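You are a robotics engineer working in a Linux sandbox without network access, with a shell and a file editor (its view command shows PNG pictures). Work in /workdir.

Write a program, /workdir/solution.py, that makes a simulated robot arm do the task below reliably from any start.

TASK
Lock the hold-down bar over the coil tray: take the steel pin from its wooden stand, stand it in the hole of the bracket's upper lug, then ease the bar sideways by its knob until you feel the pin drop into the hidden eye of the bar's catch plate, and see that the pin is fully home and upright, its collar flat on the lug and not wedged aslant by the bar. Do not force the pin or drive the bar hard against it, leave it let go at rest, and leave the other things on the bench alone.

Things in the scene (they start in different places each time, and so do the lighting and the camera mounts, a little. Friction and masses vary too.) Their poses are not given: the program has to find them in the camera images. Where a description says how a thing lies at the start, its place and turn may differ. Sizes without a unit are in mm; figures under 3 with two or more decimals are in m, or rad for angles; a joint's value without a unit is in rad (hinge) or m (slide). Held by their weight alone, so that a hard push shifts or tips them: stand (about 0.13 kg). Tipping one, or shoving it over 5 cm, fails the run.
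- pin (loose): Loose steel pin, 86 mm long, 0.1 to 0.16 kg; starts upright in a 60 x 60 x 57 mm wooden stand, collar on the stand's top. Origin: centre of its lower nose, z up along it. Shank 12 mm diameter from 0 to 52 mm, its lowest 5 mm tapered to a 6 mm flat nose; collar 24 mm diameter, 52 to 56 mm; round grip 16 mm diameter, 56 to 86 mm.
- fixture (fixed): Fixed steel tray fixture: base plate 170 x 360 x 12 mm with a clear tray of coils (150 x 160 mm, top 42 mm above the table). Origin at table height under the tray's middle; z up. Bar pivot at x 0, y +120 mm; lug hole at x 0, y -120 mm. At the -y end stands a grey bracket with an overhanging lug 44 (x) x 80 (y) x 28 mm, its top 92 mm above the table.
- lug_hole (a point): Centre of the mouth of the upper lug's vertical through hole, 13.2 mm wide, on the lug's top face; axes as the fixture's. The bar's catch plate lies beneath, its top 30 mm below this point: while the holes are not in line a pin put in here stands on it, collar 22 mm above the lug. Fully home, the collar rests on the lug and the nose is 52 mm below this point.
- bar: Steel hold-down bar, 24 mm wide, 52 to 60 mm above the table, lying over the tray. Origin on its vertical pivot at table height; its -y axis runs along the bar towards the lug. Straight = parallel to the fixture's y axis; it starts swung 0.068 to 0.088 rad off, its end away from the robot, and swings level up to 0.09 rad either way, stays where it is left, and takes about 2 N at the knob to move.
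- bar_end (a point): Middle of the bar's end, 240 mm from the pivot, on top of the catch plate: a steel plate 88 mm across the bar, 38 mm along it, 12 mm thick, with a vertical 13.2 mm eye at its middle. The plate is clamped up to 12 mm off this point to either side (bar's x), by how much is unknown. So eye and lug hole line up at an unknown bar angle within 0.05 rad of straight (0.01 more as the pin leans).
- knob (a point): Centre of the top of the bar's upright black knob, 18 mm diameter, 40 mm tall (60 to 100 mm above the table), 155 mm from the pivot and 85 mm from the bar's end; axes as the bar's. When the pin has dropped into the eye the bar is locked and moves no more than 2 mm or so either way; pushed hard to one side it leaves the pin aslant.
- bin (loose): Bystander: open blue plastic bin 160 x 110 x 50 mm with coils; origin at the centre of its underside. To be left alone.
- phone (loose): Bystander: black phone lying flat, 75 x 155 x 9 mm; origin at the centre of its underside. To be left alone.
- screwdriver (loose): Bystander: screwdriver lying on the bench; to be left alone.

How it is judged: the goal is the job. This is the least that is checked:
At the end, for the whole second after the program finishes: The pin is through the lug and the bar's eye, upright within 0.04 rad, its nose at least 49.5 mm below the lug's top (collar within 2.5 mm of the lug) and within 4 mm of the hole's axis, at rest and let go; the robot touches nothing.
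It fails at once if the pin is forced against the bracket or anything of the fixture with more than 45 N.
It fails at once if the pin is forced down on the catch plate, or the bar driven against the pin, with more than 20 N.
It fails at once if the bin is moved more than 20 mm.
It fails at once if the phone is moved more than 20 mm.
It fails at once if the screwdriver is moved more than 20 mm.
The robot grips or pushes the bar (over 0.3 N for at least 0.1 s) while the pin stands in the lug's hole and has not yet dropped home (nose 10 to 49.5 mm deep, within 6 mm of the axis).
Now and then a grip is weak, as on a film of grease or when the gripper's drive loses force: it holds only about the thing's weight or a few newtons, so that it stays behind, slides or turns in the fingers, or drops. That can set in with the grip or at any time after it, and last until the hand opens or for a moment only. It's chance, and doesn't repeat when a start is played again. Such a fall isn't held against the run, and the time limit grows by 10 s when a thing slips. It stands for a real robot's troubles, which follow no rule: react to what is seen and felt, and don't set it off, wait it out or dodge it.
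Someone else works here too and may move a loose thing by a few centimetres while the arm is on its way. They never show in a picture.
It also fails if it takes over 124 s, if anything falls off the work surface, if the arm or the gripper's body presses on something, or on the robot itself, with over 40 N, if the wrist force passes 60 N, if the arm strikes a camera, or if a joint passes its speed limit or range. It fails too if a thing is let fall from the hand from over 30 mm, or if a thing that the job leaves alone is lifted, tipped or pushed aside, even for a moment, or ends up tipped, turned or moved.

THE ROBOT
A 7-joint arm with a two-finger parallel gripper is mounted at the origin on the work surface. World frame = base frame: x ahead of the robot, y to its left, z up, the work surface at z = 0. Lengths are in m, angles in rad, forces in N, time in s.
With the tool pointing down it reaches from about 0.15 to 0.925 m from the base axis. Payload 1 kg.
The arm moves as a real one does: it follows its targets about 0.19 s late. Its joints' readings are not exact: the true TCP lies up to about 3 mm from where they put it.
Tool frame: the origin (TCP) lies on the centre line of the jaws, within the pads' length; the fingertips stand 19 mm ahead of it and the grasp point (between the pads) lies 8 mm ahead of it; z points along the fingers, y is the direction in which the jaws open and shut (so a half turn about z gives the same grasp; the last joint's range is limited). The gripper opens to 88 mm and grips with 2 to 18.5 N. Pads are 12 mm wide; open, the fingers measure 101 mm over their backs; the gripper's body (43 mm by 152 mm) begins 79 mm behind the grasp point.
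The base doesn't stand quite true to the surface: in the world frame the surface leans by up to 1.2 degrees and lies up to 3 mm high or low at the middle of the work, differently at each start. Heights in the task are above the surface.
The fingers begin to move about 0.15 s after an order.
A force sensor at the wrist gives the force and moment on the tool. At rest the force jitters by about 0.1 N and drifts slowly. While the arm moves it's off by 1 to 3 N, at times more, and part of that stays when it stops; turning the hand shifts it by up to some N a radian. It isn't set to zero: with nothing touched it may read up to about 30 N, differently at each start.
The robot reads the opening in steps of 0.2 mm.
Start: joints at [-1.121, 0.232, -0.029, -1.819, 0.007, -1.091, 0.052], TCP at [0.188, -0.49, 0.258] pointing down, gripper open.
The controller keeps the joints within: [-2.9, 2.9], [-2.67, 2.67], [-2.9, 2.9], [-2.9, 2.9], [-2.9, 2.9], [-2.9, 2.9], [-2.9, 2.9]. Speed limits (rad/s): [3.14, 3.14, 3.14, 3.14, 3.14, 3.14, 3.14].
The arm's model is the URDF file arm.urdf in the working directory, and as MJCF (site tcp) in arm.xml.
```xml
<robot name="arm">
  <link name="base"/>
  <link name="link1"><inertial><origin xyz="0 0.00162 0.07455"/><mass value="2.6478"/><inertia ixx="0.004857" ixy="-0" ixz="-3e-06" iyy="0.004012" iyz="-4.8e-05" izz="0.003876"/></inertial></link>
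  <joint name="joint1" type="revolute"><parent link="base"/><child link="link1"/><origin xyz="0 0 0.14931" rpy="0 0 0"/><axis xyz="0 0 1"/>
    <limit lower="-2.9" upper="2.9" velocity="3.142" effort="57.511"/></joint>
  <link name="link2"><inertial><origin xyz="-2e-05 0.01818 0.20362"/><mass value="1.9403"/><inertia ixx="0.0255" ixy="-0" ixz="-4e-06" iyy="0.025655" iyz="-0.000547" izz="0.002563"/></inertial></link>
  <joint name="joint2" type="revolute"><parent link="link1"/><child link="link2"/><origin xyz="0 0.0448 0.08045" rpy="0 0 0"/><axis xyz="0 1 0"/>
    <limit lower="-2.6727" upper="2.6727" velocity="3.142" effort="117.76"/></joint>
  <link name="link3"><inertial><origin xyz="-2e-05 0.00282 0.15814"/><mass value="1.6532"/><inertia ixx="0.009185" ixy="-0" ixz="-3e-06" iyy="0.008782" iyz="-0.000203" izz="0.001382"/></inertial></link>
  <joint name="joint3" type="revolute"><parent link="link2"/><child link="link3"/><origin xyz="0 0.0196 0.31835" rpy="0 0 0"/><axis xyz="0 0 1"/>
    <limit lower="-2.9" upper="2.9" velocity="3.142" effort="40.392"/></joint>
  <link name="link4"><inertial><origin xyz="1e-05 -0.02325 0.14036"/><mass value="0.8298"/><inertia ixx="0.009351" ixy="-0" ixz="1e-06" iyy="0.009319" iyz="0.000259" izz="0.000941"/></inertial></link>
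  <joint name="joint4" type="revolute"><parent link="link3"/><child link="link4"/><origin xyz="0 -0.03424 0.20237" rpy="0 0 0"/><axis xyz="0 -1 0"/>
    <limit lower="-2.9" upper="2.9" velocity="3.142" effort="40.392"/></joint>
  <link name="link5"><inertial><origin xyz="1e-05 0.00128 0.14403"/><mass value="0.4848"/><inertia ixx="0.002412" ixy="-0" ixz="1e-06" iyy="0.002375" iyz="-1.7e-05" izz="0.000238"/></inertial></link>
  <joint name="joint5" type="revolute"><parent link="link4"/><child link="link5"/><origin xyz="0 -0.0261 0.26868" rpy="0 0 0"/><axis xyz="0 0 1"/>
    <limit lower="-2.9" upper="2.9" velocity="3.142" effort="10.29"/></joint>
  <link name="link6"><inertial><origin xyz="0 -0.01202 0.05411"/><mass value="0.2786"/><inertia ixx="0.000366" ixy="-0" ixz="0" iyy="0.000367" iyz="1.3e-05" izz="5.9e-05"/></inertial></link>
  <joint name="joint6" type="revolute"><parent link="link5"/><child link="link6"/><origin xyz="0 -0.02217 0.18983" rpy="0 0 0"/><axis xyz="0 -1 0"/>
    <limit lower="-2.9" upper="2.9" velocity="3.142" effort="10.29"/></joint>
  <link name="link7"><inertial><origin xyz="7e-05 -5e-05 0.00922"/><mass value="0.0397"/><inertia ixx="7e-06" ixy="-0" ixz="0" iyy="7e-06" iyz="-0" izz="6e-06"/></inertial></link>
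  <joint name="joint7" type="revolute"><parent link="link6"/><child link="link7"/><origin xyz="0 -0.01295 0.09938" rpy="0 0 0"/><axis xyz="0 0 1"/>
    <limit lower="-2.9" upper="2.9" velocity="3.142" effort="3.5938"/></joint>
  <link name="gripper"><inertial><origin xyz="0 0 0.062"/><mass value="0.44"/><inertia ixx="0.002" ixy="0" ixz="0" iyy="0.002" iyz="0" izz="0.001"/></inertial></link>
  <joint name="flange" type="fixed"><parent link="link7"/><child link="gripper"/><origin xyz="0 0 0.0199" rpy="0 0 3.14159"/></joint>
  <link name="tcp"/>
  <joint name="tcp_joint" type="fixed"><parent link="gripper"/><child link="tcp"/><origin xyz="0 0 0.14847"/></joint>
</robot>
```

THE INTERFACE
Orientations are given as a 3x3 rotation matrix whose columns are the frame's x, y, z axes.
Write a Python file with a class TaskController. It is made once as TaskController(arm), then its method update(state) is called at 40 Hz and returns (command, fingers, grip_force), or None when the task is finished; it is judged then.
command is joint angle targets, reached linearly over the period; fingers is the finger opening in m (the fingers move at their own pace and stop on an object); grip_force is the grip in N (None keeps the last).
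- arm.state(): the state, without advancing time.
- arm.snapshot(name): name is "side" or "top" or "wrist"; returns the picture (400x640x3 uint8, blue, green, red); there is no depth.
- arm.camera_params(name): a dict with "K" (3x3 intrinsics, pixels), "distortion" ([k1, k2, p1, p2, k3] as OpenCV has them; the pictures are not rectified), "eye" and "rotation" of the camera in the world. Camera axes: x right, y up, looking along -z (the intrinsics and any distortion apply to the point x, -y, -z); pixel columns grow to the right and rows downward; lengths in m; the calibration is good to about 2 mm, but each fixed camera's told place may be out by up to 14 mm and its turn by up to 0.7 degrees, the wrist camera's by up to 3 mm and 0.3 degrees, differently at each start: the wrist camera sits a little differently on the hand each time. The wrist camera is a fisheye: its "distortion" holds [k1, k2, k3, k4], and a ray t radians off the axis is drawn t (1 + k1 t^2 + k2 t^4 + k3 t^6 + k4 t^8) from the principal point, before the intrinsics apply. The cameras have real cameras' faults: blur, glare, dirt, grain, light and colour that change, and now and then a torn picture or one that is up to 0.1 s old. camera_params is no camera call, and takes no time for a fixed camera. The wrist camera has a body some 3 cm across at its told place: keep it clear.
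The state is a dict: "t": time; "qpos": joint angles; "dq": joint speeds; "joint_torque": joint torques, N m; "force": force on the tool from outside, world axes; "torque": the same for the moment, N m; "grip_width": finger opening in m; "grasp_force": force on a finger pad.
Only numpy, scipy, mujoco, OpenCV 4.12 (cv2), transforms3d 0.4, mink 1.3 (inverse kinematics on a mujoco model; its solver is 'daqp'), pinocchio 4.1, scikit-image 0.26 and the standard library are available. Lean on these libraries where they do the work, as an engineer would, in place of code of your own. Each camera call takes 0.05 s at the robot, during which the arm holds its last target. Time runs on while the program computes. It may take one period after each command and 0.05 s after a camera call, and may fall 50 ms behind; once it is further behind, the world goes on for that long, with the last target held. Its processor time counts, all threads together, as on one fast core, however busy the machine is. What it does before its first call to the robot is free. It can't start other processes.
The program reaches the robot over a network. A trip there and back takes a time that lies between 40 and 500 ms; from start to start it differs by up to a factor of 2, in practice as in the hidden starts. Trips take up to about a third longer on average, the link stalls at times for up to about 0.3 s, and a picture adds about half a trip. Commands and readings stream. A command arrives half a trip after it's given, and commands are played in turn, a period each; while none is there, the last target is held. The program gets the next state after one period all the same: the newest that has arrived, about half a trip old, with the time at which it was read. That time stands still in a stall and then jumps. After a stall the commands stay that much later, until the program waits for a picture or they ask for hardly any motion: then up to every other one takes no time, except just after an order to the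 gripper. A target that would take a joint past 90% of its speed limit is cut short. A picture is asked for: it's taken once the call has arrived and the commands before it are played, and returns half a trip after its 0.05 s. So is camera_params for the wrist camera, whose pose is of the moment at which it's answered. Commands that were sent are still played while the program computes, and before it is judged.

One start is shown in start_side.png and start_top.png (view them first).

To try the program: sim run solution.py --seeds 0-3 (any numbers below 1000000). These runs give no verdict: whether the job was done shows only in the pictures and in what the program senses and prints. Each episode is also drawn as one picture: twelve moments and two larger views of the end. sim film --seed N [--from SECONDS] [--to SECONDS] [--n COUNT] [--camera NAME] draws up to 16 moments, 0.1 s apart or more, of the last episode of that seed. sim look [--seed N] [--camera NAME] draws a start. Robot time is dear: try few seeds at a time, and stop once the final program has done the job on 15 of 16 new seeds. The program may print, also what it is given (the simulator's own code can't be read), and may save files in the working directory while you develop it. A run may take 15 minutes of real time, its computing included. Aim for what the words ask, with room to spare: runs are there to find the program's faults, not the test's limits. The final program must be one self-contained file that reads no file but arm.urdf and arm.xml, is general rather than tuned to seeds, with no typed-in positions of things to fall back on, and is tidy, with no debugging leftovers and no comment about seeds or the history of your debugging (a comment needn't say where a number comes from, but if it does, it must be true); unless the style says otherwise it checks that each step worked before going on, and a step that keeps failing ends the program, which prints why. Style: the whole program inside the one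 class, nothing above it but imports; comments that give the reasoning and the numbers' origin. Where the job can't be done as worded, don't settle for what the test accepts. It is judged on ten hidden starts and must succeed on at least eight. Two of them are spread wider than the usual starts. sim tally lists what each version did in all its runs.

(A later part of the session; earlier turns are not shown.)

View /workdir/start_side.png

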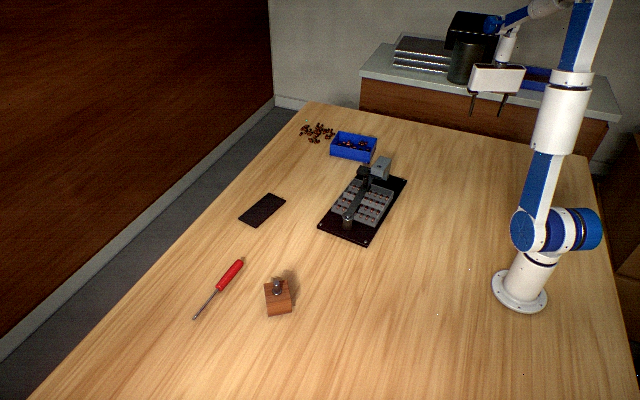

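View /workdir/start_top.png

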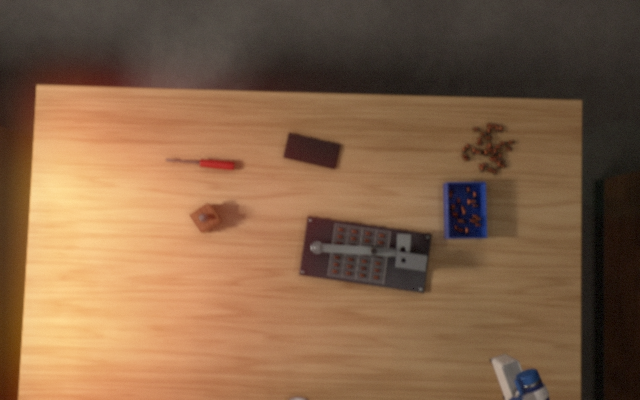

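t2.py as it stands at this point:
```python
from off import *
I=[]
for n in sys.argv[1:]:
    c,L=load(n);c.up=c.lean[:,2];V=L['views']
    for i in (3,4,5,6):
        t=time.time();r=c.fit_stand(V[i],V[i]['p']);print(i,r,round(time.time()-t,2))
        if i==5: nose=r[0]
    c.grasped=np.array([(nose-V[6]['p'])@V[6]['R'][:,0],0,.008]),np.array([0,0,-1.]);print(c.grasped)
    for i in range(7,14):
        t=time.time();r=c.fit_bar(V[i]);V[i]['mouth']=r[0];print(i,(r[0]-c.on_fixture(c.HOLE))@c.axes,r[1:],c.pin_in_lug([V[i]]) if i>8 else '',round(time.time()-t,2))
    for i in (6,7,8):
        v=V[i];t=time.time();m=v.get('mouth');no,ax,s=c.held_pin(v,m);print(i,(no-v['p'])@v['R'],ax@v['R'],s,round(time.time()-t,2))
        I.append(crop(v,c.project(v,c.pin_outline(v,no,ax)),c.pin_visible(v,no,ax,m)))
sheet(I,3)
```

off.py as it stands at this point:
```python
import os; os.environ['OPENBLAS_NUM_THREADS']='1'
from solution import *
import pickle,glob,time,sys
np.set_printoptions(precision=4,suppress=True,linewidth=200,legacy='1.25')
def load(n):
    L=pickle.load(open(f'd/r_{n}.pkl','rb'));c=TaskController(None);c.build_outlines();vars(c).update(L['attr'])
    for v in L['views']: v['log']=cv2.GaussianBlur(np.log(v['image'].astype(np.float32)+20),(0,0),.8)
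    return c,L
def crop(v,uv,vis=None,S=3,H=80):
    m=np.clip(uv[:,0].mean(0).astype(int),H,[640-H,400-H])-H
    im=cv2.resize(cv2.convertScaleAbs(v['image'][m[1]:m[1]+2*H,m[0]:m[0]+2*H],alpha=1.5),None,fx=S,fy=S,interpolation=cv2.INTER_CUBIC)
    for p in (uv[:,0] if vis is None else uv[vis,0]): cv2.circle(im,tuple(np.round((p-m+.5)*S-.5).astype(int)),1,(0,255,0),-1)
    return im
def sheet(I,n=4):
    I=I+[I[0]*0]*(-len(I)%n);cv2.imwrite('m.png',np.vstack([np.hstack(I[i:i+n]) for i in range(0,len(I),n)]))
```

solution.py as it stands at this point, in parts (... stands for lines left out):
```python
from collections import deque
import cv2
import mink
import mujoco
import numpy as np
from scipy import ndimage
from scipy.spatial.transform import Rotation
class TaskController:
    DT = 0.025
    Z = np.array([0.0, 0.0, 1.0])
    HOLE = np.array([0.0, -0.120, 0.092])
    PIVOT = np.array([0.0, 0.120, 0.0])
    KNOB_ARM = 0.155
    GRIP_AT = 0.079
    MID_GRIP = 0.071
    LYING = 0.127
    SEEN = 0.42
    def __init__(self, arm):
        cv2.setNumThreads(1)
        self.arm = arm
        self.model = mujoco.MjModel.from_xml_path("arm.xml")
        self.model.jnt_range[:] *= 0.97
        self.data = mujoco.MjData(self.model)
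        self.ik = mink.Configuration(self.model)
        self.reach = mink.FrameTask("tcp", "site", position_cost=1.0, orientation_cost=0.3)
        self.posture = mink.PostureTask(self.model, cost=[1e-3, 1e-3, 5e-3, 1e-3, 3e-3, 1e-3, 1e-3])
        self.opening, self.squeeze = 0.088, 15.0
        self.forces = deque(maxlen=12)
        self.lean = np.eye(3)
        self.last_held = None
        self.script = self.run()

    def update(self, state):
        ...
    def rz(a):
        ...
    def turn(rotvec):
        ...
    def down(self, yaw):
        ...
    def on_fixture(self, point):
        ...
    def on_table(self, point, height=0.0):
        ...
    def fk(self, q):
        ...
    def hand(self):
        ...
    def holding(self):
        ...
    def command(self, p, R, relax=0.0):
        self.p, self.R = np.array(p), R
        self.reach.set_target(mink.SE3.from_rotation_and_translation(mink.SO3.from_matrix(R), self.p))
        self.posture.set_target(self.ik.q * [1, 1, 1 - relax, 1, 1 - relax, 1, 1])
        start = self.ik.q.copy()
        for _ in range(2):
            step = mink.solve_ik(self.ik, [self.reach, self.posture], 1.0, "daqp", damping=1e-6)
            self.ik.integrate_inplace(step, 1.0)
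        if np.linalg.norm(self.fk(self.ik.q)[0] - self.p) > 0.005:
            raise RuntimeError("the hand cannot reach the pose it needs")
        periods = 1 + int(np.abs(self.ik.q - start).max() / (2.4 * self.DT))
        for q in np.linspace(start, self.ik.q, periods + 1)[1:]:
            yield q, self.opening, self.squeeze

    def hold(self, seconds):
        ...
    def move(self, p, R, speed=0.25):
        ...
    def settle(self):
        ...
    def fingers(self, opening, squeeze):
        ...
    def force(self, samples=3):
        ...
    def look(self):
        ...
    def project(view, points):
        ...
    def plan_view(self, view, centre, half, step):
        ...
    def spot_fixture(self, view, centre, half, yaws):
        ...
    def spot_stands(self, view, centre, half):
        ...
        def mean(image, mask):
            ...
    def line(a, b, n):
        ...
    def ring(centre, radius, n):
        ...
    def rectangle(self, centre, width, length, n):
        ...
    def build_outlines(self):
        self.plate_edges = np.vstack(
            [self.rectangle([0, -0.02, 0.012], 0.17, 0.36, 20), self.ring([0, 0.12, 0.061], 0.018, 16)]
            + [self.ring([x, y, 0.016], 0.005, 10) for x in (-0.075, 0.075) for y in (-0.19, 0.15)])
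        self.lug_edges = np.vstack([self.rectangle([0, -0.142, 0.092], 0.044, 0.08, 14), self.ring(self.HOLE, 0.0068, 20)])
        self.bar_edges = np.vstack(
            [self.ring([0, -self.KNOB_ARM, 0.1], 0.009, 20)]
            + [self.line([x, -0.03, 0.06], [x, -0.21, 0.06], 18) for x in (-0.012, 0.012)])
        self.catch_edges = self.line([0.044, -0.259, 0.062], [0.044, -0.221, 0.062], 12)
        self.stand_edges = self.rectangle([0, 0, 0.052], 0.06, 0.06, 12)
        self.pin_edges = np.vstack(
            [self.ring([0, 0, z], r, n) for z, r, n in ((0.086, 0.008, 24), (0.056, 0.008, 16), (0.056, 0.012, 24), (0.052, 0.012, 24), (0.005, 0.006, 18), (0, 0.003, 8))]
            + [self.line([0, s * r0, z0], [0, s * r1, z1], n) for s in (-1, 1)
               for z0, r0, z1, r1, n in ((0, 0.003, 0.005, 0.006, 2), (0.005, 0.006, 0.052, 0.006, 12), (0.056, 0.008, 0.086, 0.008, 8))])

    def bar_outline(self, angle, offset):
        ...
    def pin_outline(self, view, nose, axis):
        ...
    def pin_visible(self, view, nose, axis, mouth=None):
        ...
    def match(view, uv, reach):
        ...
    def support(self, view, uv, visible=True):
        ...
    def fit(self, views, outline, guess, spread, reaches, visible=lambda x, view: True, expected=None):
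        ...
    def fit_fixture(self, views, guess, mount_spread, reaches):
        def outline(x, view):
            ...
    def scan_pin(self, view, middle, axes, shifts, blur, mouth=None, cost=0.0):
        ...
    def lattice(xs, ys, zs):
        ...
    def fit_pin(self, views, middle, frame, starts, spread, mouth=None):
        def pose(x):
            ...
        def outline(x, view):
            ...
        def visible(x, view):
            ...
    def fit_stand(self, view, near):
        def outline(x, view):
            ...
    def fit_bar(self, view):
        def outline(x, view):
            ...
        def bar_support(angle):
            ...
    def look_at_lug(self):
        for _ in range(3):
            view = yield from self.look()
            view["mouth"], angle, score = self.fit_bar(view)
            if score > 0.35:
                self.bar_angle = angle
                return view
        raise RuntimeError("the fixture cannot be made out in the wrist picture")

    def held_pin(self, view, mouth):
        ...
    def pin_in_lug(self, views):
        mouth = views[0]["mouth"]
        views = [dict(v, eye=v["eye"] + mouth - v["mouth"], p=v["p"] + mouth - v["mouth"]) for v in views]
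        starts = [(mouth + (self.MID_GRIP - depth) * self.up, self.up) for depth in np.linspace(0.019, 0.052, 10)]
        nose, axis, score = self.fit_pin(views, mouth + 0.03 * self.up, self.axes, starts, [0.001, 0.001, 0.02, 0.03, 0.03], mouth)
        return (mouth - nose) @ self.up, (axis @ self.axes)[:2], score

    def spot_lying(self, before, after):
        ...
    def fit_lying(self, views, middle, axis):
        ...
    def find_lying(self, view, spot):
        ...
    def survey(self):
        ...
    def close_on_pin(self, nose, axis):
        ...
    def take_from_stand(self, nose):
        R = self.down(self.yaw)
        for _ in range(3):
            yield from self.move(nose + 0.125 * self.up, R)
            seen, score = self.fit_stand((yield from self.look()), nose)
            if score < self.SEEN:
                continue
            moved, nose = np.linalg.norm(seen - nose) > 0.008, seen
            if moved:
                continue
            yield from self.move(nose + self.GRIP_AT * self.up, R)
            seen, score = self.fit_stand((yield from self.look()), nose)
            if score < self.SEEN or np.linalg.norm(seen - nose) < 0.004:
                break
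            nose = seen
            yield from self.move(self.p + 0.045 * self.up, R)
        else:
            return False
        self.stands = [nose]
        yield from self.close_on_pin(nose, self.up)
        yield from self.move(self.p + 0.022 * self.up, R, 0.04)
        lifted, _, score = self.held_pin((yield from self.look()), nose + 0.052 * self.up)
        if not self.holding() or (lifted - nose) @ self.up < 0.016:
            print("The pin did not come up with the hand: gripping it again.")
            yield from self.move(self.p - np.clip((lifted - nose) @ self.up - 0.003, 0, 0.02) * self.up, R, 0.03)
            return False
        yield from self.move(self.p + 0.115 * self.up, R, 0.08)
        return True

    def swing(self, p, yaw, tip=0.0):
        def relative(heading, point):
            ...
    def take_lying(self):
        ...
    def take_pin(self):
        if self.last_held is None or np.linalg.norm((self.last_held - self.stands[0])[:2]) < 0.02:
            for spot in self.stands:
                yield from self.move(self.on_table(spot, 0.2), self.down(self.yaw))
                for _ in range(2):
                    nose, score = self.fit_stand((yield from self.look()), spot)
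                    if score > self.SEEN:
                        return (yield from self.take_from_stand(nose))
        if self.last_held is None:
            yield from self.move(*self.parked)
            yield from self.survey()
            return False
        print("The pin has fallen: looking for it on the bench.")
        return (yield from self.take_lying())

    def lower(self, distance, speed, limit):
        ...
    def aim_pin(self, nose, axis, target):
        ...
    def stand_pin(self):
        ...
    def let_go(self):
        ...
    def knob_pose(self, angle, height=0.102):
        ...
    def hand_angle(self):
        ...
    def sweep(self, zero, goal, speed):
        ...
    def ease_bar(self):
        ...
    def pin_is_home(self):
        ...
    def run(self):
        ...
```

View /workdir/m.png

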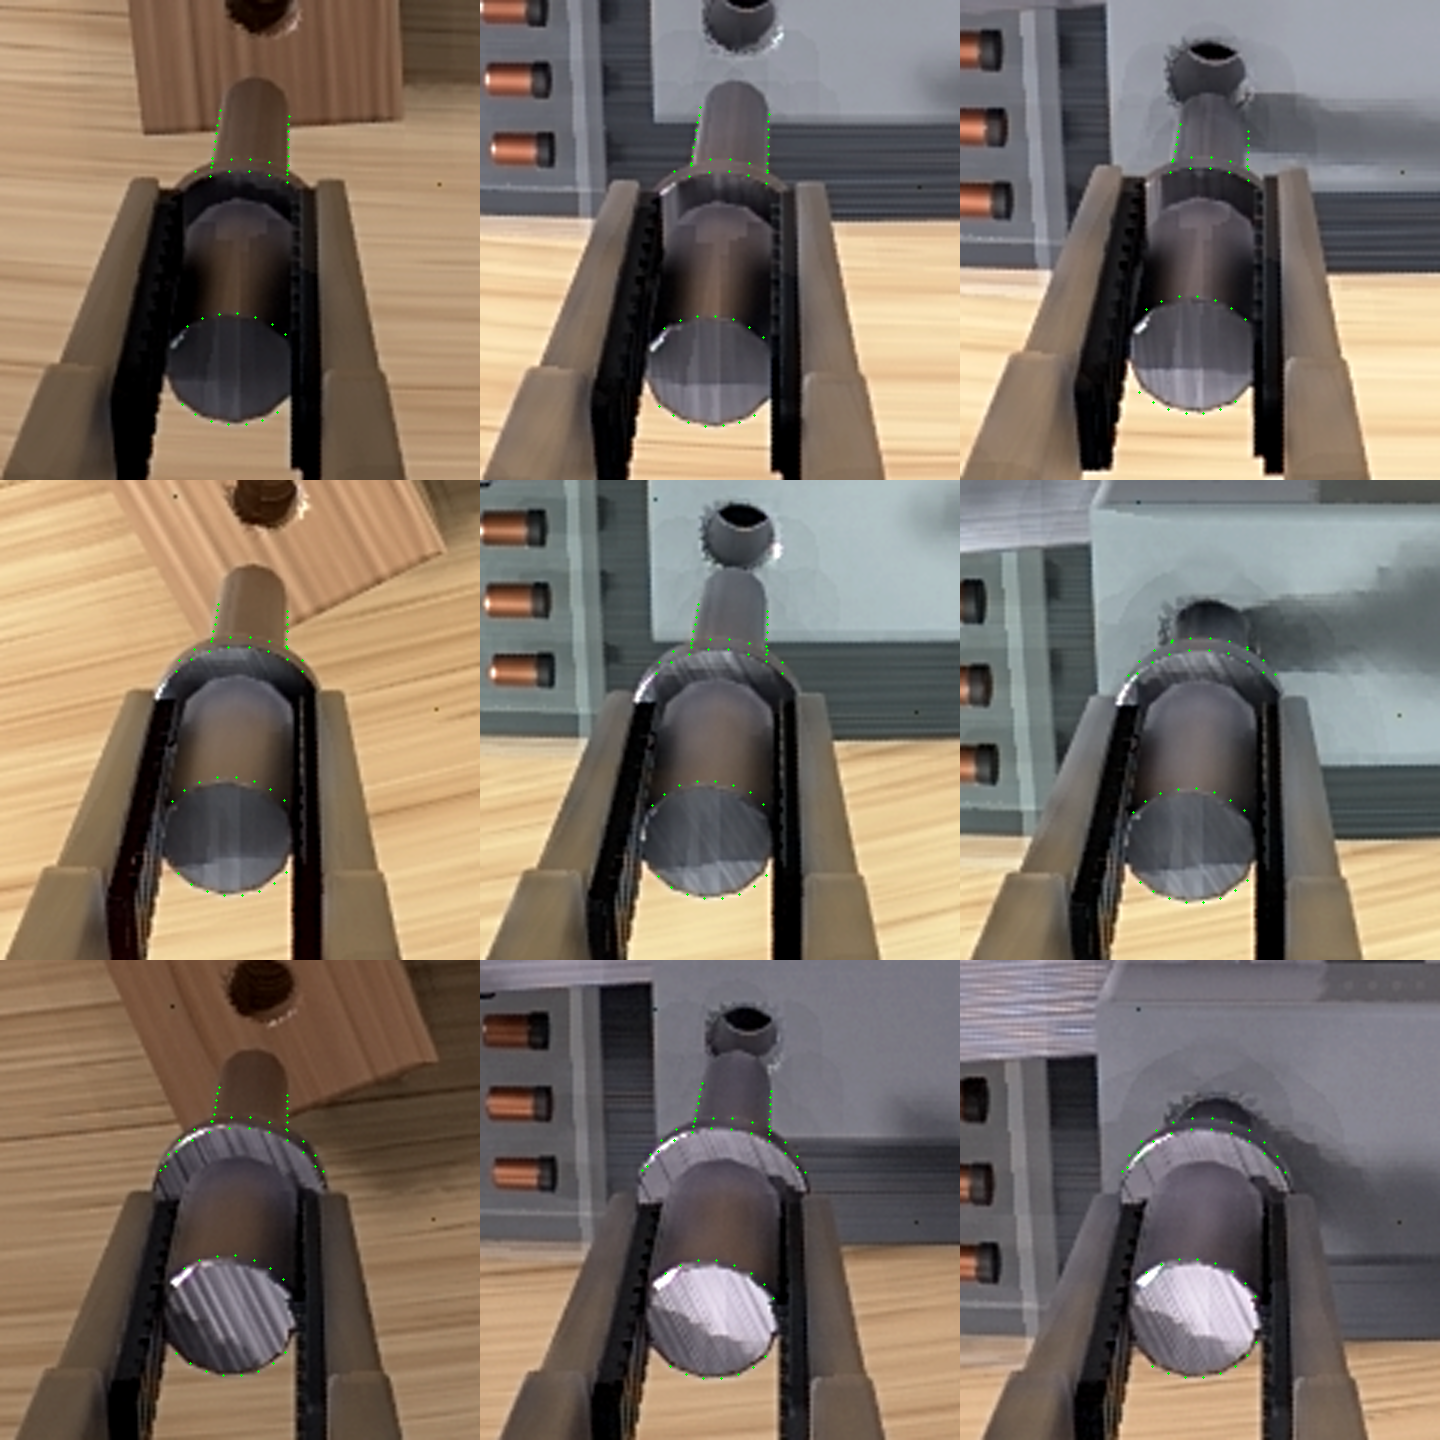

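```bash
cd /workdir; sed -i "s/c.build_outlines();vars(c).update(L\['attr'\])/vars(c).update(L['attr']);c.build_outlines()/" off.py
python - <<'E'
s=open('solution.py').read()
s=s.replace("(0.056, 0.008, 0.086, 0.008, 8))])","(0.056, 0.008, 0.086, 0.008, 8))]) * [0.98, 0.98, 1]")
s=s.replace("[0.001, 0.001, 0.02, 0.03, 0.03]","[0.0007, 0.0007, 0.02, 0.03, 0.03]")
open('solution.py','w').write(s)
E
python t2.py 128 86031 97527
cat > t3.py <<'E'
from off import *
for r in (0.3,0.45,0.6,0.75):
  for a in np.r_[np.arange(-3,3.01,0.6)]:
    c,L=load(128);c.up=c.lean[:,2];c.ik.update(np.array([-1.121,0.232,-0.029,-1.819,0.007,-1.091,0.052]));c.p,c.R=c.fk(c.ik.q)
    sp=np.array([r,0,0.014]);R=c.down(a)@c.turn([0,.55,0]);out=[];T=0
    try:
      for k,g in enumerate([lambda:c.swing(c.on_table(sp,.16),0),lambda:c.swing(c.on_table(sp-.1*R[:,2],.14),a,.55),lambda:c.move(c.on_table(sp,.14),R),lambda:c.move(sp,R),lambda:c.move(c.on_table(sp,.22),R),lambda:c.swing(c.p,0),
        lambda:c.aim_pin(np.array([.056,0,.055]),np.array([-.78,0,-.625]),c.on_fixture(c.HOLE))]):
        T+=len(list(g()));e=np.linalg.norm(Rotation.from_matrix(c.fk(c.ik.q)[1]@c.R.T).as_rotvec())
        if k in(3,6): out+=[c.ik.q.round(1),round(e,3)]
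    except RuntimeError as x: out.append((k,x))
    print(r,round(a,1),T*.025//1,*out)
print(c.R@[-.78,0,-.625])
E
python t3.py
```

```text
3 (array([0.3956, 0.2987, 0.0017]), 0.6777517447564436) 0.16
4 (array([0.3959, 0.2982, 0.001 ]), 0.6470216999272539) 0.14
5 (array([0.3964, 0.2981, 0.0013]), 0.73869481555602) 0.14
6 (array([0.3423, 0.3052, 0.0005]), 0.39692364470305047) 0.35
(array([-0.0076,  0.    ,  0.008 ]), array([ 0.,  0., -1.]))
7 [-0.0005 -0.0001  0.0001] (0.06764942814523572, 0.7578397851052862)  0.07
8 [-0.0004  0.0001  0.0002] (0.06734852577485101, 0.7442123140017203)  0.07
9 [-0.0004  0.      0.0002] (0.05747464999302985, 0.7878877624054875) (0.05424375954345466, array([0.013 , 0.0082]), 0.17044145215861237) 0.16
10 [ 0.0003 -0.0007 -0.0002] (-0.06164065854003349, 0.7081351454012884) (0.03862249737283995, array([ 0.0038, -0.0061]), 0.20368029523149495) 0.2
11 [ 0.0003 -0.0009 -0.0001] (0.04990623200725867, 0.6613683706731144) (0.03176038385906419, array([0.0024, 0.0005]), 0.14184664118536555) 0.2
12 [ 0.0003 -0.0009 -0.0002] (0.01621097989721975, 0.6940788188912868) (0.04509445243047258, array([0.0087, 0.0073]), 0.1553896530341372) 0.19
13 [ 0.0003 -0.0007  0.0003] (0.016534883570762954, 0.7906993113412102) (0.03296413231404871, array([-0.036 ,  0.0177]), 0.22766151245057448) 0.18
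6 [-0.0084 -0.0002  0.0798] [-0.0019 -0.0018 -1.    ] 0.728231944357635 0.54
7 [-0.0081 -0.0002  0.0791] [ 0.0013 -0.0026 -1.    ] 0.7363083716679409 0.53
8 [-0.0132 -0.001   0.0782] [ 0.0677  0.0067 -0.9977] 0.7030102150765942 0.54
3 (array([0.5665, 0.3674, 0.0067]), 0.6731838946201474) 0.14
4 (array([0.5666, 0.3668, 0.0052]), 0.7134841105728046) 0.13
5 (array([0.5671, 0.3669, 0.0061]), 0.7537153101788012) 0.13
6 (array([0.5189, 0.3897, 0.0097]), 0.4578786271138636) 0.37
(array([-0.0017,  0.    ,  0.008 ]), array([ 0.,  0., -1.]))
7 [-0.0006 -0.      0.0001] (0.08015293200654616, 0.7504426767207476)  0.03
8 [-0.0004  0.0002 -0.0003] (0.07962944680728747, 0.66861460022703)  0.08
9 [-0.0002  0.0002  0.0001] (0.07941131332096672, 0.6722370190008612) (0.031413832266593195, array([-0.0215,  0.0054]), 0.7395189487626064) 0.19
10 [ 0.0002 -0.0004 -0.0001] (0.00727663332989611, 0.577245439427235) (0.051957089416380796, array([ 0.0162, -0.0065]), 0.6729540546609509) 0.16
11 [ 0.0003 -0.0005 -0.    ] (0.018740075038956697, 0.574871908213586) (0.05212428784109328, array([ 0.0017, -0.0054]), 0.7125038893981391) 0.2
12 [ 0.0001 -0.0004 -0.0001] (0.019023852887918694, 0.590421898903551) (0.05265653916672631, array([ 0.0093, -0.0064]), 0.679838346527602) 0.16
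13 [ 0.0005 -0.0002  0.0006] (0.018087220337085465, 0.6554429248106464) (0.05378292237809399, array([-0.0073,  0.0013]), 0.6520622933975282) 0.16
6 [-0.0028 -0.      0.0796] [ 0.0007 -0.0042 -1.    ] 0.7783785205486154 0.64
7 [-0.0026  0.      0.0793] [ 0.0001 -0.0049 -1.    ] 0.6443686515374789 0.63
8 [-0.0007 -0.0004  0.0794] [-0.0268 -0.0009 -0.9996] 0.6794013498612883 0.46
3 (array([0.5353, 0.1306, 0.0077]), 0.6852344870362673) 0.14
4 (array([0.5352, 0.1302, 0.0072]), 0.5942217663132602) 0.35
5 (array([0.5354, 0.1302, 0.0068]), 0.5713094997866546) 0.37
6 (array([0.4644, 0.1528, 0.0065]), 0.3921680375513615) 0.37
(array([0.0004, 0.    , 0.008 ]), array([ 0.,  0., -1.]))
7 [-0.0005 -0.0003  0.0002] (0.06888242773699678, 0.7718062464424623)  0.07
8 [-0.0002 -0.      0.0002] (0.0693394646838469, 0.720434661309216)  0.07
9 [-0.0002 -0.      0.0002] (0.06837267423645978, 0.7147479504284682) (0.03525238074939633, array([0.0107, 0.0018]), 0.6015650117946278) 0.2
10 [ 0.0002 -0.0002  0.0001] (0.00216722502660308, 0.6164878731040705) (0.05202992996798441, array([0.0014, 0.0099]), 0.6612914251744829) 0.23
11 [ 0.0003 -0.0007  0.    ] (0.015557226208868872, 0.6256963720255776) (0.05243785686676194, array([-0.0099, -0.0018]), 0.6546736251862049) 0.13
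12 [ 0.0003 -0.0006  0.0001] (0.008333330775176678, 0.6456715764238055) (0.052473507597515893, array([-0.0063,  0.007 ]), 0.6536853416300661) 0.12
13 [ 0.0001 -0.0007  0.0004] (0.009092338632906458, 0.7178222890257941) (0.05385930664879334, array([-0.0086,  0.0014]), 0.6282978814624897) 0.13
6 [ 0.0003 -0.0001  0.0801] [-0.0052 -0.0048 -1.    ] 0.7245867284396935 0.56
7 [ 0.0008 -0.0001  0.0797] [-0.0077 -0.005  -1.    ] 0.732190553324378 0.63
8 [-0.0014 -0.0005  0.08  ] [ 0.0176 -0.003  -0.9998] 0.5955972569113828 0.52
0.3 -3.0 11.0 [ 0.6  0.7 -0.6 -2.1  0.4 -1.   2.7] 0.0 [ 0.2  0.9 -0.7 -1.6  0.1 -1.7 -0.6] 0.0
0.3 -2.4 10.0 [ 0.5  0.6 -0.2 -2.3 -0.2 -0.8  2.8] 0.0 [-0.1  0.7 -0.2 -1.6 -0.1 -1.7 -0.3] 0.0
0.3 -1.8 9.0 [ 0.6  0.5 -0.2 -2.4 -0.6 -0.6  2.8] 0.0 [-0.1  0.7 -0.2 -1.6 -0.1 -1.7 -0.3] 0.0
0.3 -1.2 8.0 [ 1.1  0.7 -0.6 -2.6 -1.1 -0.2  2.8] 0.0 [ 0.1  0.8 -0.4 -1.6 -0.  -1.7 -0.4] 0.0
0.3 -0.6 3.0 (3, RuntimeError('the hand cannot reach the pose it needs'))
0.3 0.0 2.0 (1, RuntimeError('the hand cannot reach the pose it needs'))
0.3 0.6 8.0 [ 0.3  0.8 -0.9 -2.6  1.9 -1.1 -2.8] 0.0 [ 0.   0.7 -0.3 -1.6 -0.1 -1.7 -0.3] 0.0
0.3 1.2 8.0 [-0.5  0.4  0.1 -2.5  1.2 -0.6 -2.8] 0.0 [-0.3  0.6  0.1 -1.7 -0.2 -1.7 -0.1] 0.0
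0.3 1.8 9.0 [-0.4  0.5  0.  -2.4  0.7 -0.7 -2.8] 0.0 [-0.2  0.7  0.1 -1.7 -0.2 -1.7 -0.2] 0.0
0.3 2.4 10.0 [-0.3  0.5  0.2 -2.3  0.3 -0.8 -2.8] 0.0 [-0.3  0.6  0.1 -1.7 -0.2 -1.7 -0.1] 0.0
0.3 3.0 11.0 [-0.5  0.5  0.7 -2.3 -0.2 -0.9 -2.7] 0.0 [-2.7 -1.9  1.1 -1.7  0.9 -2.2 -1.7] 0.0
0.45 -3.0 11.0 [ 0.4  0.8 -0.5 -1.8  0.3 -1.2  2.8] 0.0 [ 0.1  0.8 -0.5 -1.6  0.  -1.7 -0.5] 0.0
0.45 -2.4 10.0 [ 0.3  0.7 -0.1 -2.  -0.3 -1.   2.8] 0.0 [-0.2  0.7 -0.  -1.7 -0.2 -1.7 -0.2] 0.0
0.45 -1.8 9.0 [ 0.4  0.6 -0.1 -2.1 -0.6 -0.8  2.6] 0.0 [-0.2  0.7 -0.  -1.7 -0.2 -1.7 -0.2] 0.0
0.45 -1.2 8.0 [ 0.5  0.6 -0.1 -2.3 -1.2 -0.5  2.6] 0.0 [-0.1  0.7 -0.1 -1.6 -0.2 -1.7 -0.2] 0.0
0.45 -0.6 8.0 [-0.1  0.5  0.3 -2.5 -2.1 -0.6  2.8] 0.0 [-0.3  0.6  0.2 -1.7 -0.2 -1.7 -0.1] 0.0
0.45 0.0 2.0 (1, RuntimeError('the hand cannot reach the pose it needs'))
0.45 0.6 8.0 [-0.4  0.5  0.1 -2.4  1.8 -0.4 -2.6] 0.0 [-0.2  0.7  0.  -1.7 -0.2 -1.7 -0.2] 0.0
0.45 1.2 8.0 [-0.4  0.5  0.1 -2.2  1.  -0.6 -2.4] 0.0 [-0.2  0.7  0.  -1.7 -0.2 -1.7 -0.2] 0.0
0.45 1.8 9.0 [-0.3  0.6  0.1 -2.1  0.6 -0.8 -2.5] 0.0 [-0.2  0.7  0.  -1.7 -0.2 -1.7 -0.2] 0.0
0.45 2.4 10.0 [-0.2  0.7  0.1 -1.9  0.3 -1.  -2.7] 0.0 [-0.2  0.7  0.  -1.7 -0.2 -1.7 -0.2] 0.0
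0.45 3.0 11.0 [-0.3  0.7  0.5 -1.9 -0.2 -1.1 -2.8] 0.0 [-0.5  0.6  0.5 -1.7 -0.3 -1.7  0. ] 0.0
0.6 -3.0 11.0 [ 0.3  1.  -0.5 -1.4  0.3 -1.4  2.8] 0.0 [ 0.1  0.8 -0.4 -1.6 -0.  -1.7 -0.4] 0.0
0.6 -2.4 10.0 [ 0.2  0.9 -0.1 -1.5 -0.2 -1.2  2.7] 0.0 [-0.2  0.7 -0.  -1.7 -0.2 -1.7 -0.2] 0.0
0.6 -1.8 9.0 [ 0.3  0.8 -0.1 -1.7 -0.5 -0.9  2.4] 0.0 [-0.2  0.7 -0.  -1.7 -0.2 -1.7 -0.2] 0.0
0.6 -1.2 9.0 [ 0.4  0.7 -0.2 -2.  -0.8 -0.6  2.2] 0.0 [-0.2  0.7 -0.  -1.7 -0.2 -1.7 -0.2] 0.0
0.6 -0.6 8.0 [ 0.8  0.9 -0.8 -2.1 -1.1  0.1  2.1] 0.0 [-0.1  0.7 -0.1 -1.6 -0.2 -1.7 -0.2] 0.0
0.6 0.0 7.0 [ 0.1  0.6 -0.1 -2.2 -0.1  0.2  0.2] 0.0 [-0.2  0.7 -0.  -1.7 -0.2 -1.7 -0.2] 0.0
0.6 0.6 8.0 [-0.4  0.6  0.3 -2.1  1.2 -0.2 -1.9] 0.0 [-0.2  0.7  0.  -1.7 -0.2 -1.7 -0.2] 0.0
0.6 1.2 9.0 [-0.3  0.7  0.2 -1.9  0.8 -0.6 -2.1] 0.0 [-0.2  0.7  0.  -1.7 -0.2 -1.7 -0.2] 0.0
0.6 1.8 9.0 [-0.3  0.8  0.1 -1.7  0.5 -1.  -2.3] 0.0 [-0.2  0.7 -0.  -1.7 -0.2 -1.7 -0.2] 0.0
0.6 2.4 10.0 [-0.2  0.8  0.1 -1.5  0.3 -1.2 -2.6] 0.0 [-0.2  0.7 -0.  -1.7 -0.2 -1.7 -0.2] 0.0
0.6 3.0 11.0 [-0.2  0.9  0.4 -1.5 -0.2 -1.4 -2.8] 0.0 [-0.4  0.6  0.3 -1.7 -0.3 -1.7 -0.1] 0.0
0.75 -3.0 12.0 [ 0.3  1.4 -0.9 -0.8  0.7 -1.8  2.7] 0.0 [ 0.1  0.8 -0.4 -1.6 -0.  -1.7 -0.4] 0.0
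0.75 -2.4 11.0 [ 0.2  1.1 -0.1 -1.  -0.2 -1.5  2.6] 0.0 [-0.2  0.7 -0.  -1.7 -0.2 -1.7 -0.2] 0.0
0.75 -1.8 10.0 [ 0.3  1.  -0.1 -1.3 -0.4 -1.1  2.2] 0.0 [-0.2  0.7 -0.  -1.7 -0.2 -1.7 -0.2] 0.0
0.75 -1.2 9.0 [ 0.3  0.9 -0.2 -1.6 -0.6 -0.7  1.9] 0.0 [-0.2  0.7 -0.  -1.7 -0.2 -1.7 -0.2] 0.0
0.75 -0.6 8.0 [ 0.4  0.8 -0.3 -1.7 -0.7 -0.2  1.5] 0.0 [-0.2  0.7 -0.1 -1.7 -0.2 -1.7 -0.2] 0.0
0.75 0.0 8.0 [ 0.1  0.7 -0.  -1.8 -0.1 -0.   0.1] 0.0 [-0.2  0.7 -0.  -1.7 -0.2 -1.7 -0.2] 0.0
0.75 0.6 8.0 [-0.3  0.7  0.3 -1.7  0.6 -0.3 -1.3] 0.0 [-0.2  0.7 -0.  -1.7 -0.2 -1.7 -0.2] 0.0
0.75 1.2 9.0 [-0.3  0.8  0.2 -1.5  0.6 -0.8 -1.8] 0.0 [-0.2  0.7 -0.  -1.7 -0.2 -1.7 -0.2] 0.0
0.75 1.8 10.0 [-0.2  1.   0.2 -1.3  0.4 -1.2 -2.1] 0.0 [-0.2  0.7 -0.  -1.7 -0.2 -1.7 -0.2] 0.0
0.75 2.4 11.0 [-0.1  1.1  0.1 -1.   0.2 -1.5 -2.5] 0.0 [-0.2  0.7 -0.  -1.7 -0.2 -1.7 -0.2] 0.0
0.75 3.0 12.0 [-0.2  1.1  0.5 -1.  -0.3 -1.7 -2.8] 0.0 [-0.3  0.6  0.2 -1.7 -0.2 -1.7 -0.1] 0.0
[-0.0142 -0.0085  0.9994]
```

```bash
cd /workdir; python - <<'E'
s=open('solution.py').read()
def rep(a,b):
    global s
    assert s.count(a)==1,a
    s=s.replace(a,b)
rep("cost=[1e-3, 1e-3, 5e-3, 1e-3, 3e-3, 1e-3, 1e-3]","cost=[0.01, 0.005, 0.03, 0.005, 0.02, 0.005, 0.005]")
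rep("""        self.posture.set_target(self.ik.q * [1, 1, 1 - relax, 1, 1 - relax, 1, 1])
        start = self.ik.q.copy()
        for _ in range(2):
""","""        start = self.ik.q.copy()
        for keep in (1 - relax, 1, 1):
            self.posture.set_target(self.ik.q * [1, 1, keep, 1, keep, 1, 1])
""")
rep("""        for _ in range(3):
            view = yield from self.look()
            view["mouth"], angle""","""        for _ in range(2):
            view = yield from self.look()
            view["mouth"], angle""")
rep("""        raise RuntimeError("the fixture cannot be made out in the wrist picture")""","""        return dict(view, mouth=self.on_fixture(self.HOLE))""")
open('solution.py','w').write(s)
E
python t3.py | grep -E "^0.(3|45|6) (-?0\.|-?3|-?1.2)"; cat solution.py hook.py > dev.py; sim run dev.py --seeds 0-3
```

```text
0.3 -3.0 11.0 [ 0.6  0.7 -0.6 -2.1  0.4 -1.   2.7] 0.0 [ 0.3  0.9 -0.7 -1.6  0.1 -1.7 -0.6] 0.0
0.3 -1.2 9.0 [ 1.1  0.7 -0.6 -2.6 -1.1 -0.2  2.8] 0.0 [ 0.1  0.8 -0.5 -1.6 -0.  -1.7 -0.4] 0.0
0.3 -0.6 3.0 (3, RuntimeError('the hand cannot reach the pose it needs'))
0.3 0.0 8.0 [ 0.6  0.7 -0.5 -2.8 -0.2  0.9  0.5] 0.0 [ 2.4 -1.8 -1.  -1.5  2.4  2.7 -1.7] 0.0
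0.3 0.6 8.0 [ 0.3  0.8 -0.9 -2.6  1.9 -1.1 -2.8] 0.0 [ 0.   0.7 -0.3 -1.6 -0.1 -1.7 -0.3] 0.0
0.3 1.2 8.0 [-0.5  0.4  0.1 -2.5  1.2 -0.6 -2.8] 0.0 [-0.3  0.6  0.1 -1.7 -0.2 -1.7 -0.1] 0.0
0.3 3.0 11.0 [-0.5  0.5  0.7 -2.3 -0.2 -0.9 -2.7] 0.0 [-2.6 -1.7  1.3 -1.7  0.8 -2.  -1.5] 0.0
0.45 -3.0 11.0 [ 0.4  0.8 -0.5 -1.8  0.3 -1.2  2.8] 0.0 [ 0.2  0.8 -0.5 -1.6  0.  -1.7 -0.5] 0.0
0.45 -1.2 8.0 [ 0.4  0.6 -0.1 -2.3 -1.2 -0.5  2.7] 0.0 [-0.1  0.7 -0.1 -1.6 -0.2 -1.7 -0.2] 0.0
0.45 -0.6 8.0 [-0.1  0.5  0.3 -2.5 -2.1 -0.6  2.8] 0.0 [-0.3  0.6  0.1 -1.7 -0.2 -1.7 -0.1] 0.0
0.45 0.0 7.0 [ 0.5  0.6 -0.4 -2.5 -0.3  0.5  0.5] 0.0 [-0.   0.7 -0.2 -1.6 -0.1 -1.7 -0.3] 0.0
0.45 0.6 8.0 [-0.4  0.5  0.1 -2.4  1.8 -0.4 -2.6] 0.0 [-0.2  0.7  0.1 -1.7 -0.2 -1.7 -0.2] 0.0
0.45 1.2 8.0 [-0.4  0.5  0.2 -2.2  1.  -0.6 -2.4] 0.0 [-0.2  0.7  0.1 -1.7 -0.2 -1.7 -0.2] 0.0
0.45 3.0 11.0 [-0.3  0.7  0.5 -1.9 -0.2 -1.1 -2.8] 0.0 [-0.5  0.6  0.5 -1.7 -0.3 -1.7  0. ] 0.0
0.6 -3.0 11.0 [ 0.3  1.  -0.5 -1.4  0.3 -1.4  2.8] 0.0 [ 0.1  0.8 -0.4 -1.6 -0.  -1.7 -0.4] 0.0
0.6 -1.2 9.0 [ 0.4  0.7 -0.2 -2.  -0.8 -0.6  2.2] 0.0 [-0.1  0.7 -0.1 -1.6 -0.2 -1.7 -0.2] 0.0
0.6 -0.6 8.0 [ 0.8  0.9 -0.8 -2.1 -1.2  0.2  2.1] 0.0 [-0.1  0.7 -0.1 -1.6 -0.2 -1.7 -0.2] 0.0
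0.6 0.0 7.0 [ 0.2  0.6 -0.1 -2.2 -0.1  0.2  0.2] 0.0 [-0.2  0.7 -0.  -1.7 -0.2 -1.7 -0.2] 0.0
0.6 0.6 8.0 [-0.4  0.6  0.4 -2.1  1.1 -0.2 -1.9] 0.0 [-0.2  0.7  0.  -1.7 -0.2 -1.7 -0.2] 0.0
0.6 1.2 9.0 [-0.4  0.7  0.2 -1.9  0.8 -0.6 -2. ] 0.0 [-0.2  0.7  0.  -1.7 -0.2 -1.7 -0.2] 0.0
0.6 3.0 11.0 [-0.2  0.9  0.4 -1.5 -0.2 -1.4 -2.8] 0.0 [-0.4  0.6  0.3 -1.7 -0.3 -1.7 -0.1] 0.0
seed 0: ran (62.63 s, 2.2 s of it while the program computed)
  peaks (forces smoothed over 0.04 s; joint_speed as a share of its limit): {'wrist_N': 14.99, 'joint_speed': 0.7}
  printed:
      3.8 v0 fit_fixture [ 0.5487 -0.1162  0.0016  0.0148  0.0036 -0.2852  0.086  -0.0016  0.      0.      0.      0.     -0.     -0.    ] | 0.5503
      3.8 v0 fit_fixture [ 0.5382 -0.1536  0.0015  0.004   0.0098  2.8567  0.0895 -0.0048  0.      0.      0.      0.     -0.     -0.    ] | 0.3603
      9.8 v2 fit_fixture [ 0.55   -0.1163  0.0017  0.0125  0.0046 -0.2824  0.0843  0.0096  0.001  -0.002   0.0001  0.0001 -0.0046  0.0028] | 0.6270
     13.5 v3 fit_stand [0.4824 0.2269 0.0104] | 0.7187
     15.4 v4 fit_stand [0.4825 0.2267 0.0102] | 0.6489
     17.1 v5 fit_stand [0.4826 0.2272 0.0102] | 0.6071
     20.2 v6 held_pin [0.4829 0.2267 0.0303] | [-0.0126 -0.0033  0.9999] | 0.6439
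     25.1 v7 fit_bar [ 0.5167 -0.2329  0.0929] | 0.0856 | 0.6443
     25.1 v7 held_pin [ 0.5171 -0.2321  0.1234] | [ 0.0049 -0.0109  0.9999] | 0.6433
     31.4 v7 lower True
     35.7 v7 lower True
     36.2 v8 held_pin [ 0.5168 -0.2327  0.0616] | [-0.0036 -0.0066  1.    ] | 0.5855
     39.5 v9 fit_bar [ 0.5172 -0.2325  0.0922] | 0.0859 | 0.4566
     39.5 v9 pin_in_lug 0.0293 | [-0.0017  0.0209] | 0.5740
     51.4 v9 sweep -0.0463
     53.8 v9 sweep -0.0343
     55.6 v9 sweep None
     57.7 v10 fit_bar [ 0.517  -0.2329  0.0926] | -0.0445 | 0.5263
     60.2 v11 fit_bar [ 0.5172 -0.2323  0.0931] | -0.0453 | 0.6345
     60.2 v11 pin_in_lug 0.0517 | [0.0047 0.001 ] | 0.5535
    Pin 51.7 mm deep, leaning 0.005 rad; eye 1.2 mm off the hole.
    The bar is locked.
    saved d/r_30066.pkl
seed 1: ran (80.06 s, 2.94 s of it while the program computed)
  peaks (forces smoothed over 0.04 s; joint_speed as a share of its limit): {'wrist_N': 15.2, 'joint_speed': 0.74}
  printed:
      4.2 v0 fit_fixture [ 0.5535 -0.0593  0.0002  0.0013  0.0261  0.2735  0.0767 -0.0018 -0.      0.      0.      0.     -0.     -0.    ] | 0.8011
      4.2 v0 fit_fixture [ 0.5632 -0.0955  0.0004 -0.0281  0.0134  3.4182  0.0895  0.0054 -0.      0.      0.      0.      0.      0.    ] | 0.4078
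     10.7 v2 fit_fixture [ 0.5551 -0.061   0.0013  0.0003  0.0247  0.274   0.075  -0.0017  0.0007  0.0017 -0.0012  0.0009 -0.0011  0.0001] | 0.7569
     13.8 v3 fit_stand [0.5391 0.1919 0.0055] | 0.8221
     15.7 v4 fit_stand [0.5393 0.1916 0.0057] | 0.6598
     17.6 v5 fit_stand [0.5401 0.1918 0.0064] | 0.5607
     21.0 v6 held_pin [0.5383 0.1923 0.0264] | [0.0353 0.0033 0.9994] | 0.5537
     25.5 v7 fit_bar [ 0.589  -0.1772  0.0926] | 0.0762 | 0.7536
     28.6 v8 fit_bar [ 0.5893 -0.1769  0.0925] | 0.0755 | 0.7928
     28.6 v8 pin_in_lug 0.0311 | [-0.0413  0.0035] | 0.2191
     30.0 v9 fit_bar [ 0.5894 -0.1772  0.0926] | 0.0757 | 0.7945
     30.0 v9 pin_in_lug 0.0214 | [-0.0313 -0.0384] | 0.2200
     32.9 v10 fit_stand [0.5388 0.1921 0.0049] | 0.8146
     34.9 v11 fit_stand [0.5392 0.1909 0.0052] | 0.6828
     36.7 v12 fit_stand [0.5397 0.1916 0.0063] | 0.5457
     40.1 v13 held_pin [0.5381 0.1912 0.0264] | [0.0378 0.0045 0.9993] | 0.5400
     44.5 v14 fit_bar [ 0.5891 -0.1773  0.0927] | 0.0762 | 0.7216
     44.5 v14 held_pin [ 0.5914 -0.1763  0.125 ] | [0.0201 0.001  0.9998] | 0.5903
     51.0 v14 lower True
     55.2 v14 lower True
     55.6 v15 held_pin [ 0.5864 -0.1778  0.0614] | [0.0432 0.0046 0.9991] | 0.6241
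     59.2 v16 fit_bar [ 0.5893 -0.1769  0.0926] | 0.0758 | 0.7091
     59.2 v16 pin_in_lug 0.0297 | [0.0218 0.0261] | 0.6999
     68.2 v16 sweep 0.0021
     70.6 v16 sweep 0.0140
     72.8 v16 sweep None
     74.9 v17 fit_bar [ 0.5898 -0.1769  0.0931] | 0.0038 | 0.7127
     77.5 v18 fit_bar [ 0.5895 -0.1768  0.0927] | 0.0034 | 0.7169
     77.5 v18 pin_in_lug 0.0521 | [0.0055 0.0043] | 0.6175
    Pin 52.1 mm deep, leaning 0.007 rad; eye 0.9 mm off the hole.
    The bar is locked.
    saved d/r_44615.pkl
seed 2: ran (77.01 s, 2.2 s of it while the program computed)
  peaks (forces smoothed over 0.04 s; joint_speed as a share of its limit): {'wrist_N': 17.06, 'joint_speed': 0.68}
  printed:
      3.8 v0 fit_fixture [ 0.5432 -0.0912 -0.0027  0.0105  0.0017 -0.2432  0.08    0.0052  0.      0.     -0.      0.     -0.     -0.    ] | 0.7656
      3.8 v0 fit_fixture [ 0.5343 -0.1286 -0.0027 -0.0073  0.0143  2.9018  0.0943 -0.0063  0.      0.     -0.      0.      0.      0.    ] | 0.4091
      9.8 v2 fit_fixture [ 0.5448 -0.0903 -0.0017  0.016   0.0013 -0.2369  0.0806  0.0053  0.0016 -0.0007 -0.0009 -0.0005  0.0014  0.0081] | 0.7530
     13.6 v3 fit_stand [0.5514 0.2936 0.0098] | 0.6718
     15.4 v4 fit_stand [0.5514 0.2932 0.0087] | 0.6881
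     17.2 v5 fit_stand [0.5515 0.2938 0.0084] | 0.7306
     20.3 v6 held_pin [0.5524 0.2932 0.029 ] | [-0.0214 -0.0099  0.9997] | 0.7319
     25.3 v7 fit_bar [ 0.5162 -0.2083  0.0889] | 0.0806 | 0.7574
     25.3 v7 held_pin [ 0.5167 -0.2087  0.12  ] | [ 0.0034 -0.0134  0.9999] | 0.7170
     31.6 v7 lower True
     35.8 v7 lower True
     36.2 v8 held_pin [ 0.5164 -0.208   0.0576] | [-0.0058 -0.0115  0.9999] | 0.5730
     39.6 v9 fit_bar [ 0.5169 -0.2086  0.0884] | 0.0789 | 0.6826
     39.6 v9 pin_in_lug 0.0304 | [-0.0043  0.0183] | 0.6982
     50.5 v9 sweep -0.0312
     53.1 v9 sweep -0.0192
     55.0 v9 sweep None
     57.0 v10 fit_bar [ 0.5169 -0.2088  0.089 ] | -0.0289 | 0.7006
     59.5 v11 fit_bar [ 0.5169 -0.2078  0.0883] | -0.0281 | 0.7316
     59.5 v11 pin_in_lug 0.0519 | [-0.005  0.011] | 0.6413
    Pin 51.9 mm deep, leaning 0.012 rad; eye 1.5 mm off the hole.
     66.2 v11 sweep -0.0162
     68.3 v11 sweep -0.0303
     70.0 v11 sweep None
     72.1 v12 fit_bar [ 0.5168 -0.209   0.089 ] | -0.0181 | 0.7025
     74.5 v13 fit_bar [ 0.517  -0.2077  0.0884] | -0.0175 | 0.7228
     74.5 v13 pin_in_lug 0.0517 | [-0.0069  0.0128] | 0.6496
    Pin 51.7 mm deep, leaning 0.015 rad; eye 1.1 mm off the hole.
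    The bar is locked.
    saved d/r_71318.pkl
seed 3: ran (78.48 s, 2.33 s of it while the program computed)
  peaks (forces smoothed over 0.04 s; joint_speed as a share of its limit): {'wrist_N': 17.17, 'joint_speed': 0.66}
  printed:
      3.6 v0 fit_fixture [ 0.4245 -0.043  -0.0052  0.0058 -0.013   0.0536  0.0671 -0.0016  0.      0.     -0.     -0.     -0.     -0.    ] | 0.7982
      3.6 v0 fit_fixture [ 0.4266 -0.0834 -0.006   0.0117 -0.006   3.1936  0.0942 -0.0075  0.      0.     -0.     -0.     -0.     -0.    ] | 0.4850
     10.1 v2 fit_fixture [ 0.4238 -0.0432 -0.0048  0.0085 -0.0145  0.0589  0.0691 -0.0017 -0.0009 -0.0009 -0.0004  0.0012 -0.0024  0.0061] | 0.7752
     13.8 v3 fit_stand [0.3957 0.2984 0.0016] | 0.6858
     15.6 v4 fit_stand [0.3957 0.2978 0.0008] | 0.6634
     17.3 v5 fit_stand [0.396  0.2983 0.0013] | 0.6977
     20.4 v6 held_pin [0.3958 0.2975 0.0214] | [-0.0289 -0.0033  0.9996] | 0.6953
     25.2 v7 fit_bar [ 0.4289 -0.1638  0.0863] | 0.0679 | 0.7689
     25.2 v7 held_pin [ 0.4289 -0.1638  0.1171] | [-0.0201 -0.0035  0.9998] | 0.7066
     31.4 v7 lower True
     35.6 v7 lower True
     36.1 v8 held_pin [ 0.43   -0.1633  0.0552] | [-0.0248 -0.0057  0.9997] | 0.7310
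     39.4 v9 fit_bar [ 0.4296 -0.1638  0.0863] | 0.0683 | 0.7205
     39.4 v9 pin_in_lug 0.0301 | [-0.0118 -0.0063] | 0.6398
     48.0 v9 sweep -0.0033
     50.3 v9 sweep 0.0088
     55.5 v9 sweep None
     57.6 v10 fit_bar [ 0.4295 -0.1643  0.0865] | -0.0003 | 0.7257
     60.1 v11 fit_bar [ 0.4295 -0.1631  0.0862] | 0.0000 | 0.7529
     60.1 v11 pin_in_lug 0.0518 | [0.01  0.006] | 0.6713
    Pin 51.8 mm deep, leaning 0.012 rad; eye 1.7 mm off the hole.
     67.0 v11 sweep 0.0129
     69.4 v11 sweep -0.0007
     71.5 v11 sweep None
     73.5 v12 fit_bar [ 0.4295 -0.1648  0.0866] | 0.0060 | 0.7413
     76.0 v13 fit_bar [ 0.4295 -0.1632  0.0861] | 0.0060 | 0.7411
     76.0 v13 pin_in_lug 0.0518 | [0.0058 0.0069] | 0.6742
    Pin 51.8 mm deep, leaning 0.009 rad; eye 0.3 mm off the hole.
    The bar is locked.
    saved d/r_128.pkl
seed 0 drawn, picture: /workdir/pics/film_17_0.png
seed 1 drawn, picture: /workdir/pics/film_17_1.png
seed 2 drawn, picture: /workdir/pics/film_17_2.png
seed 3 drawn, picture: /workdir/pics/film_17_3.png
4 run
```

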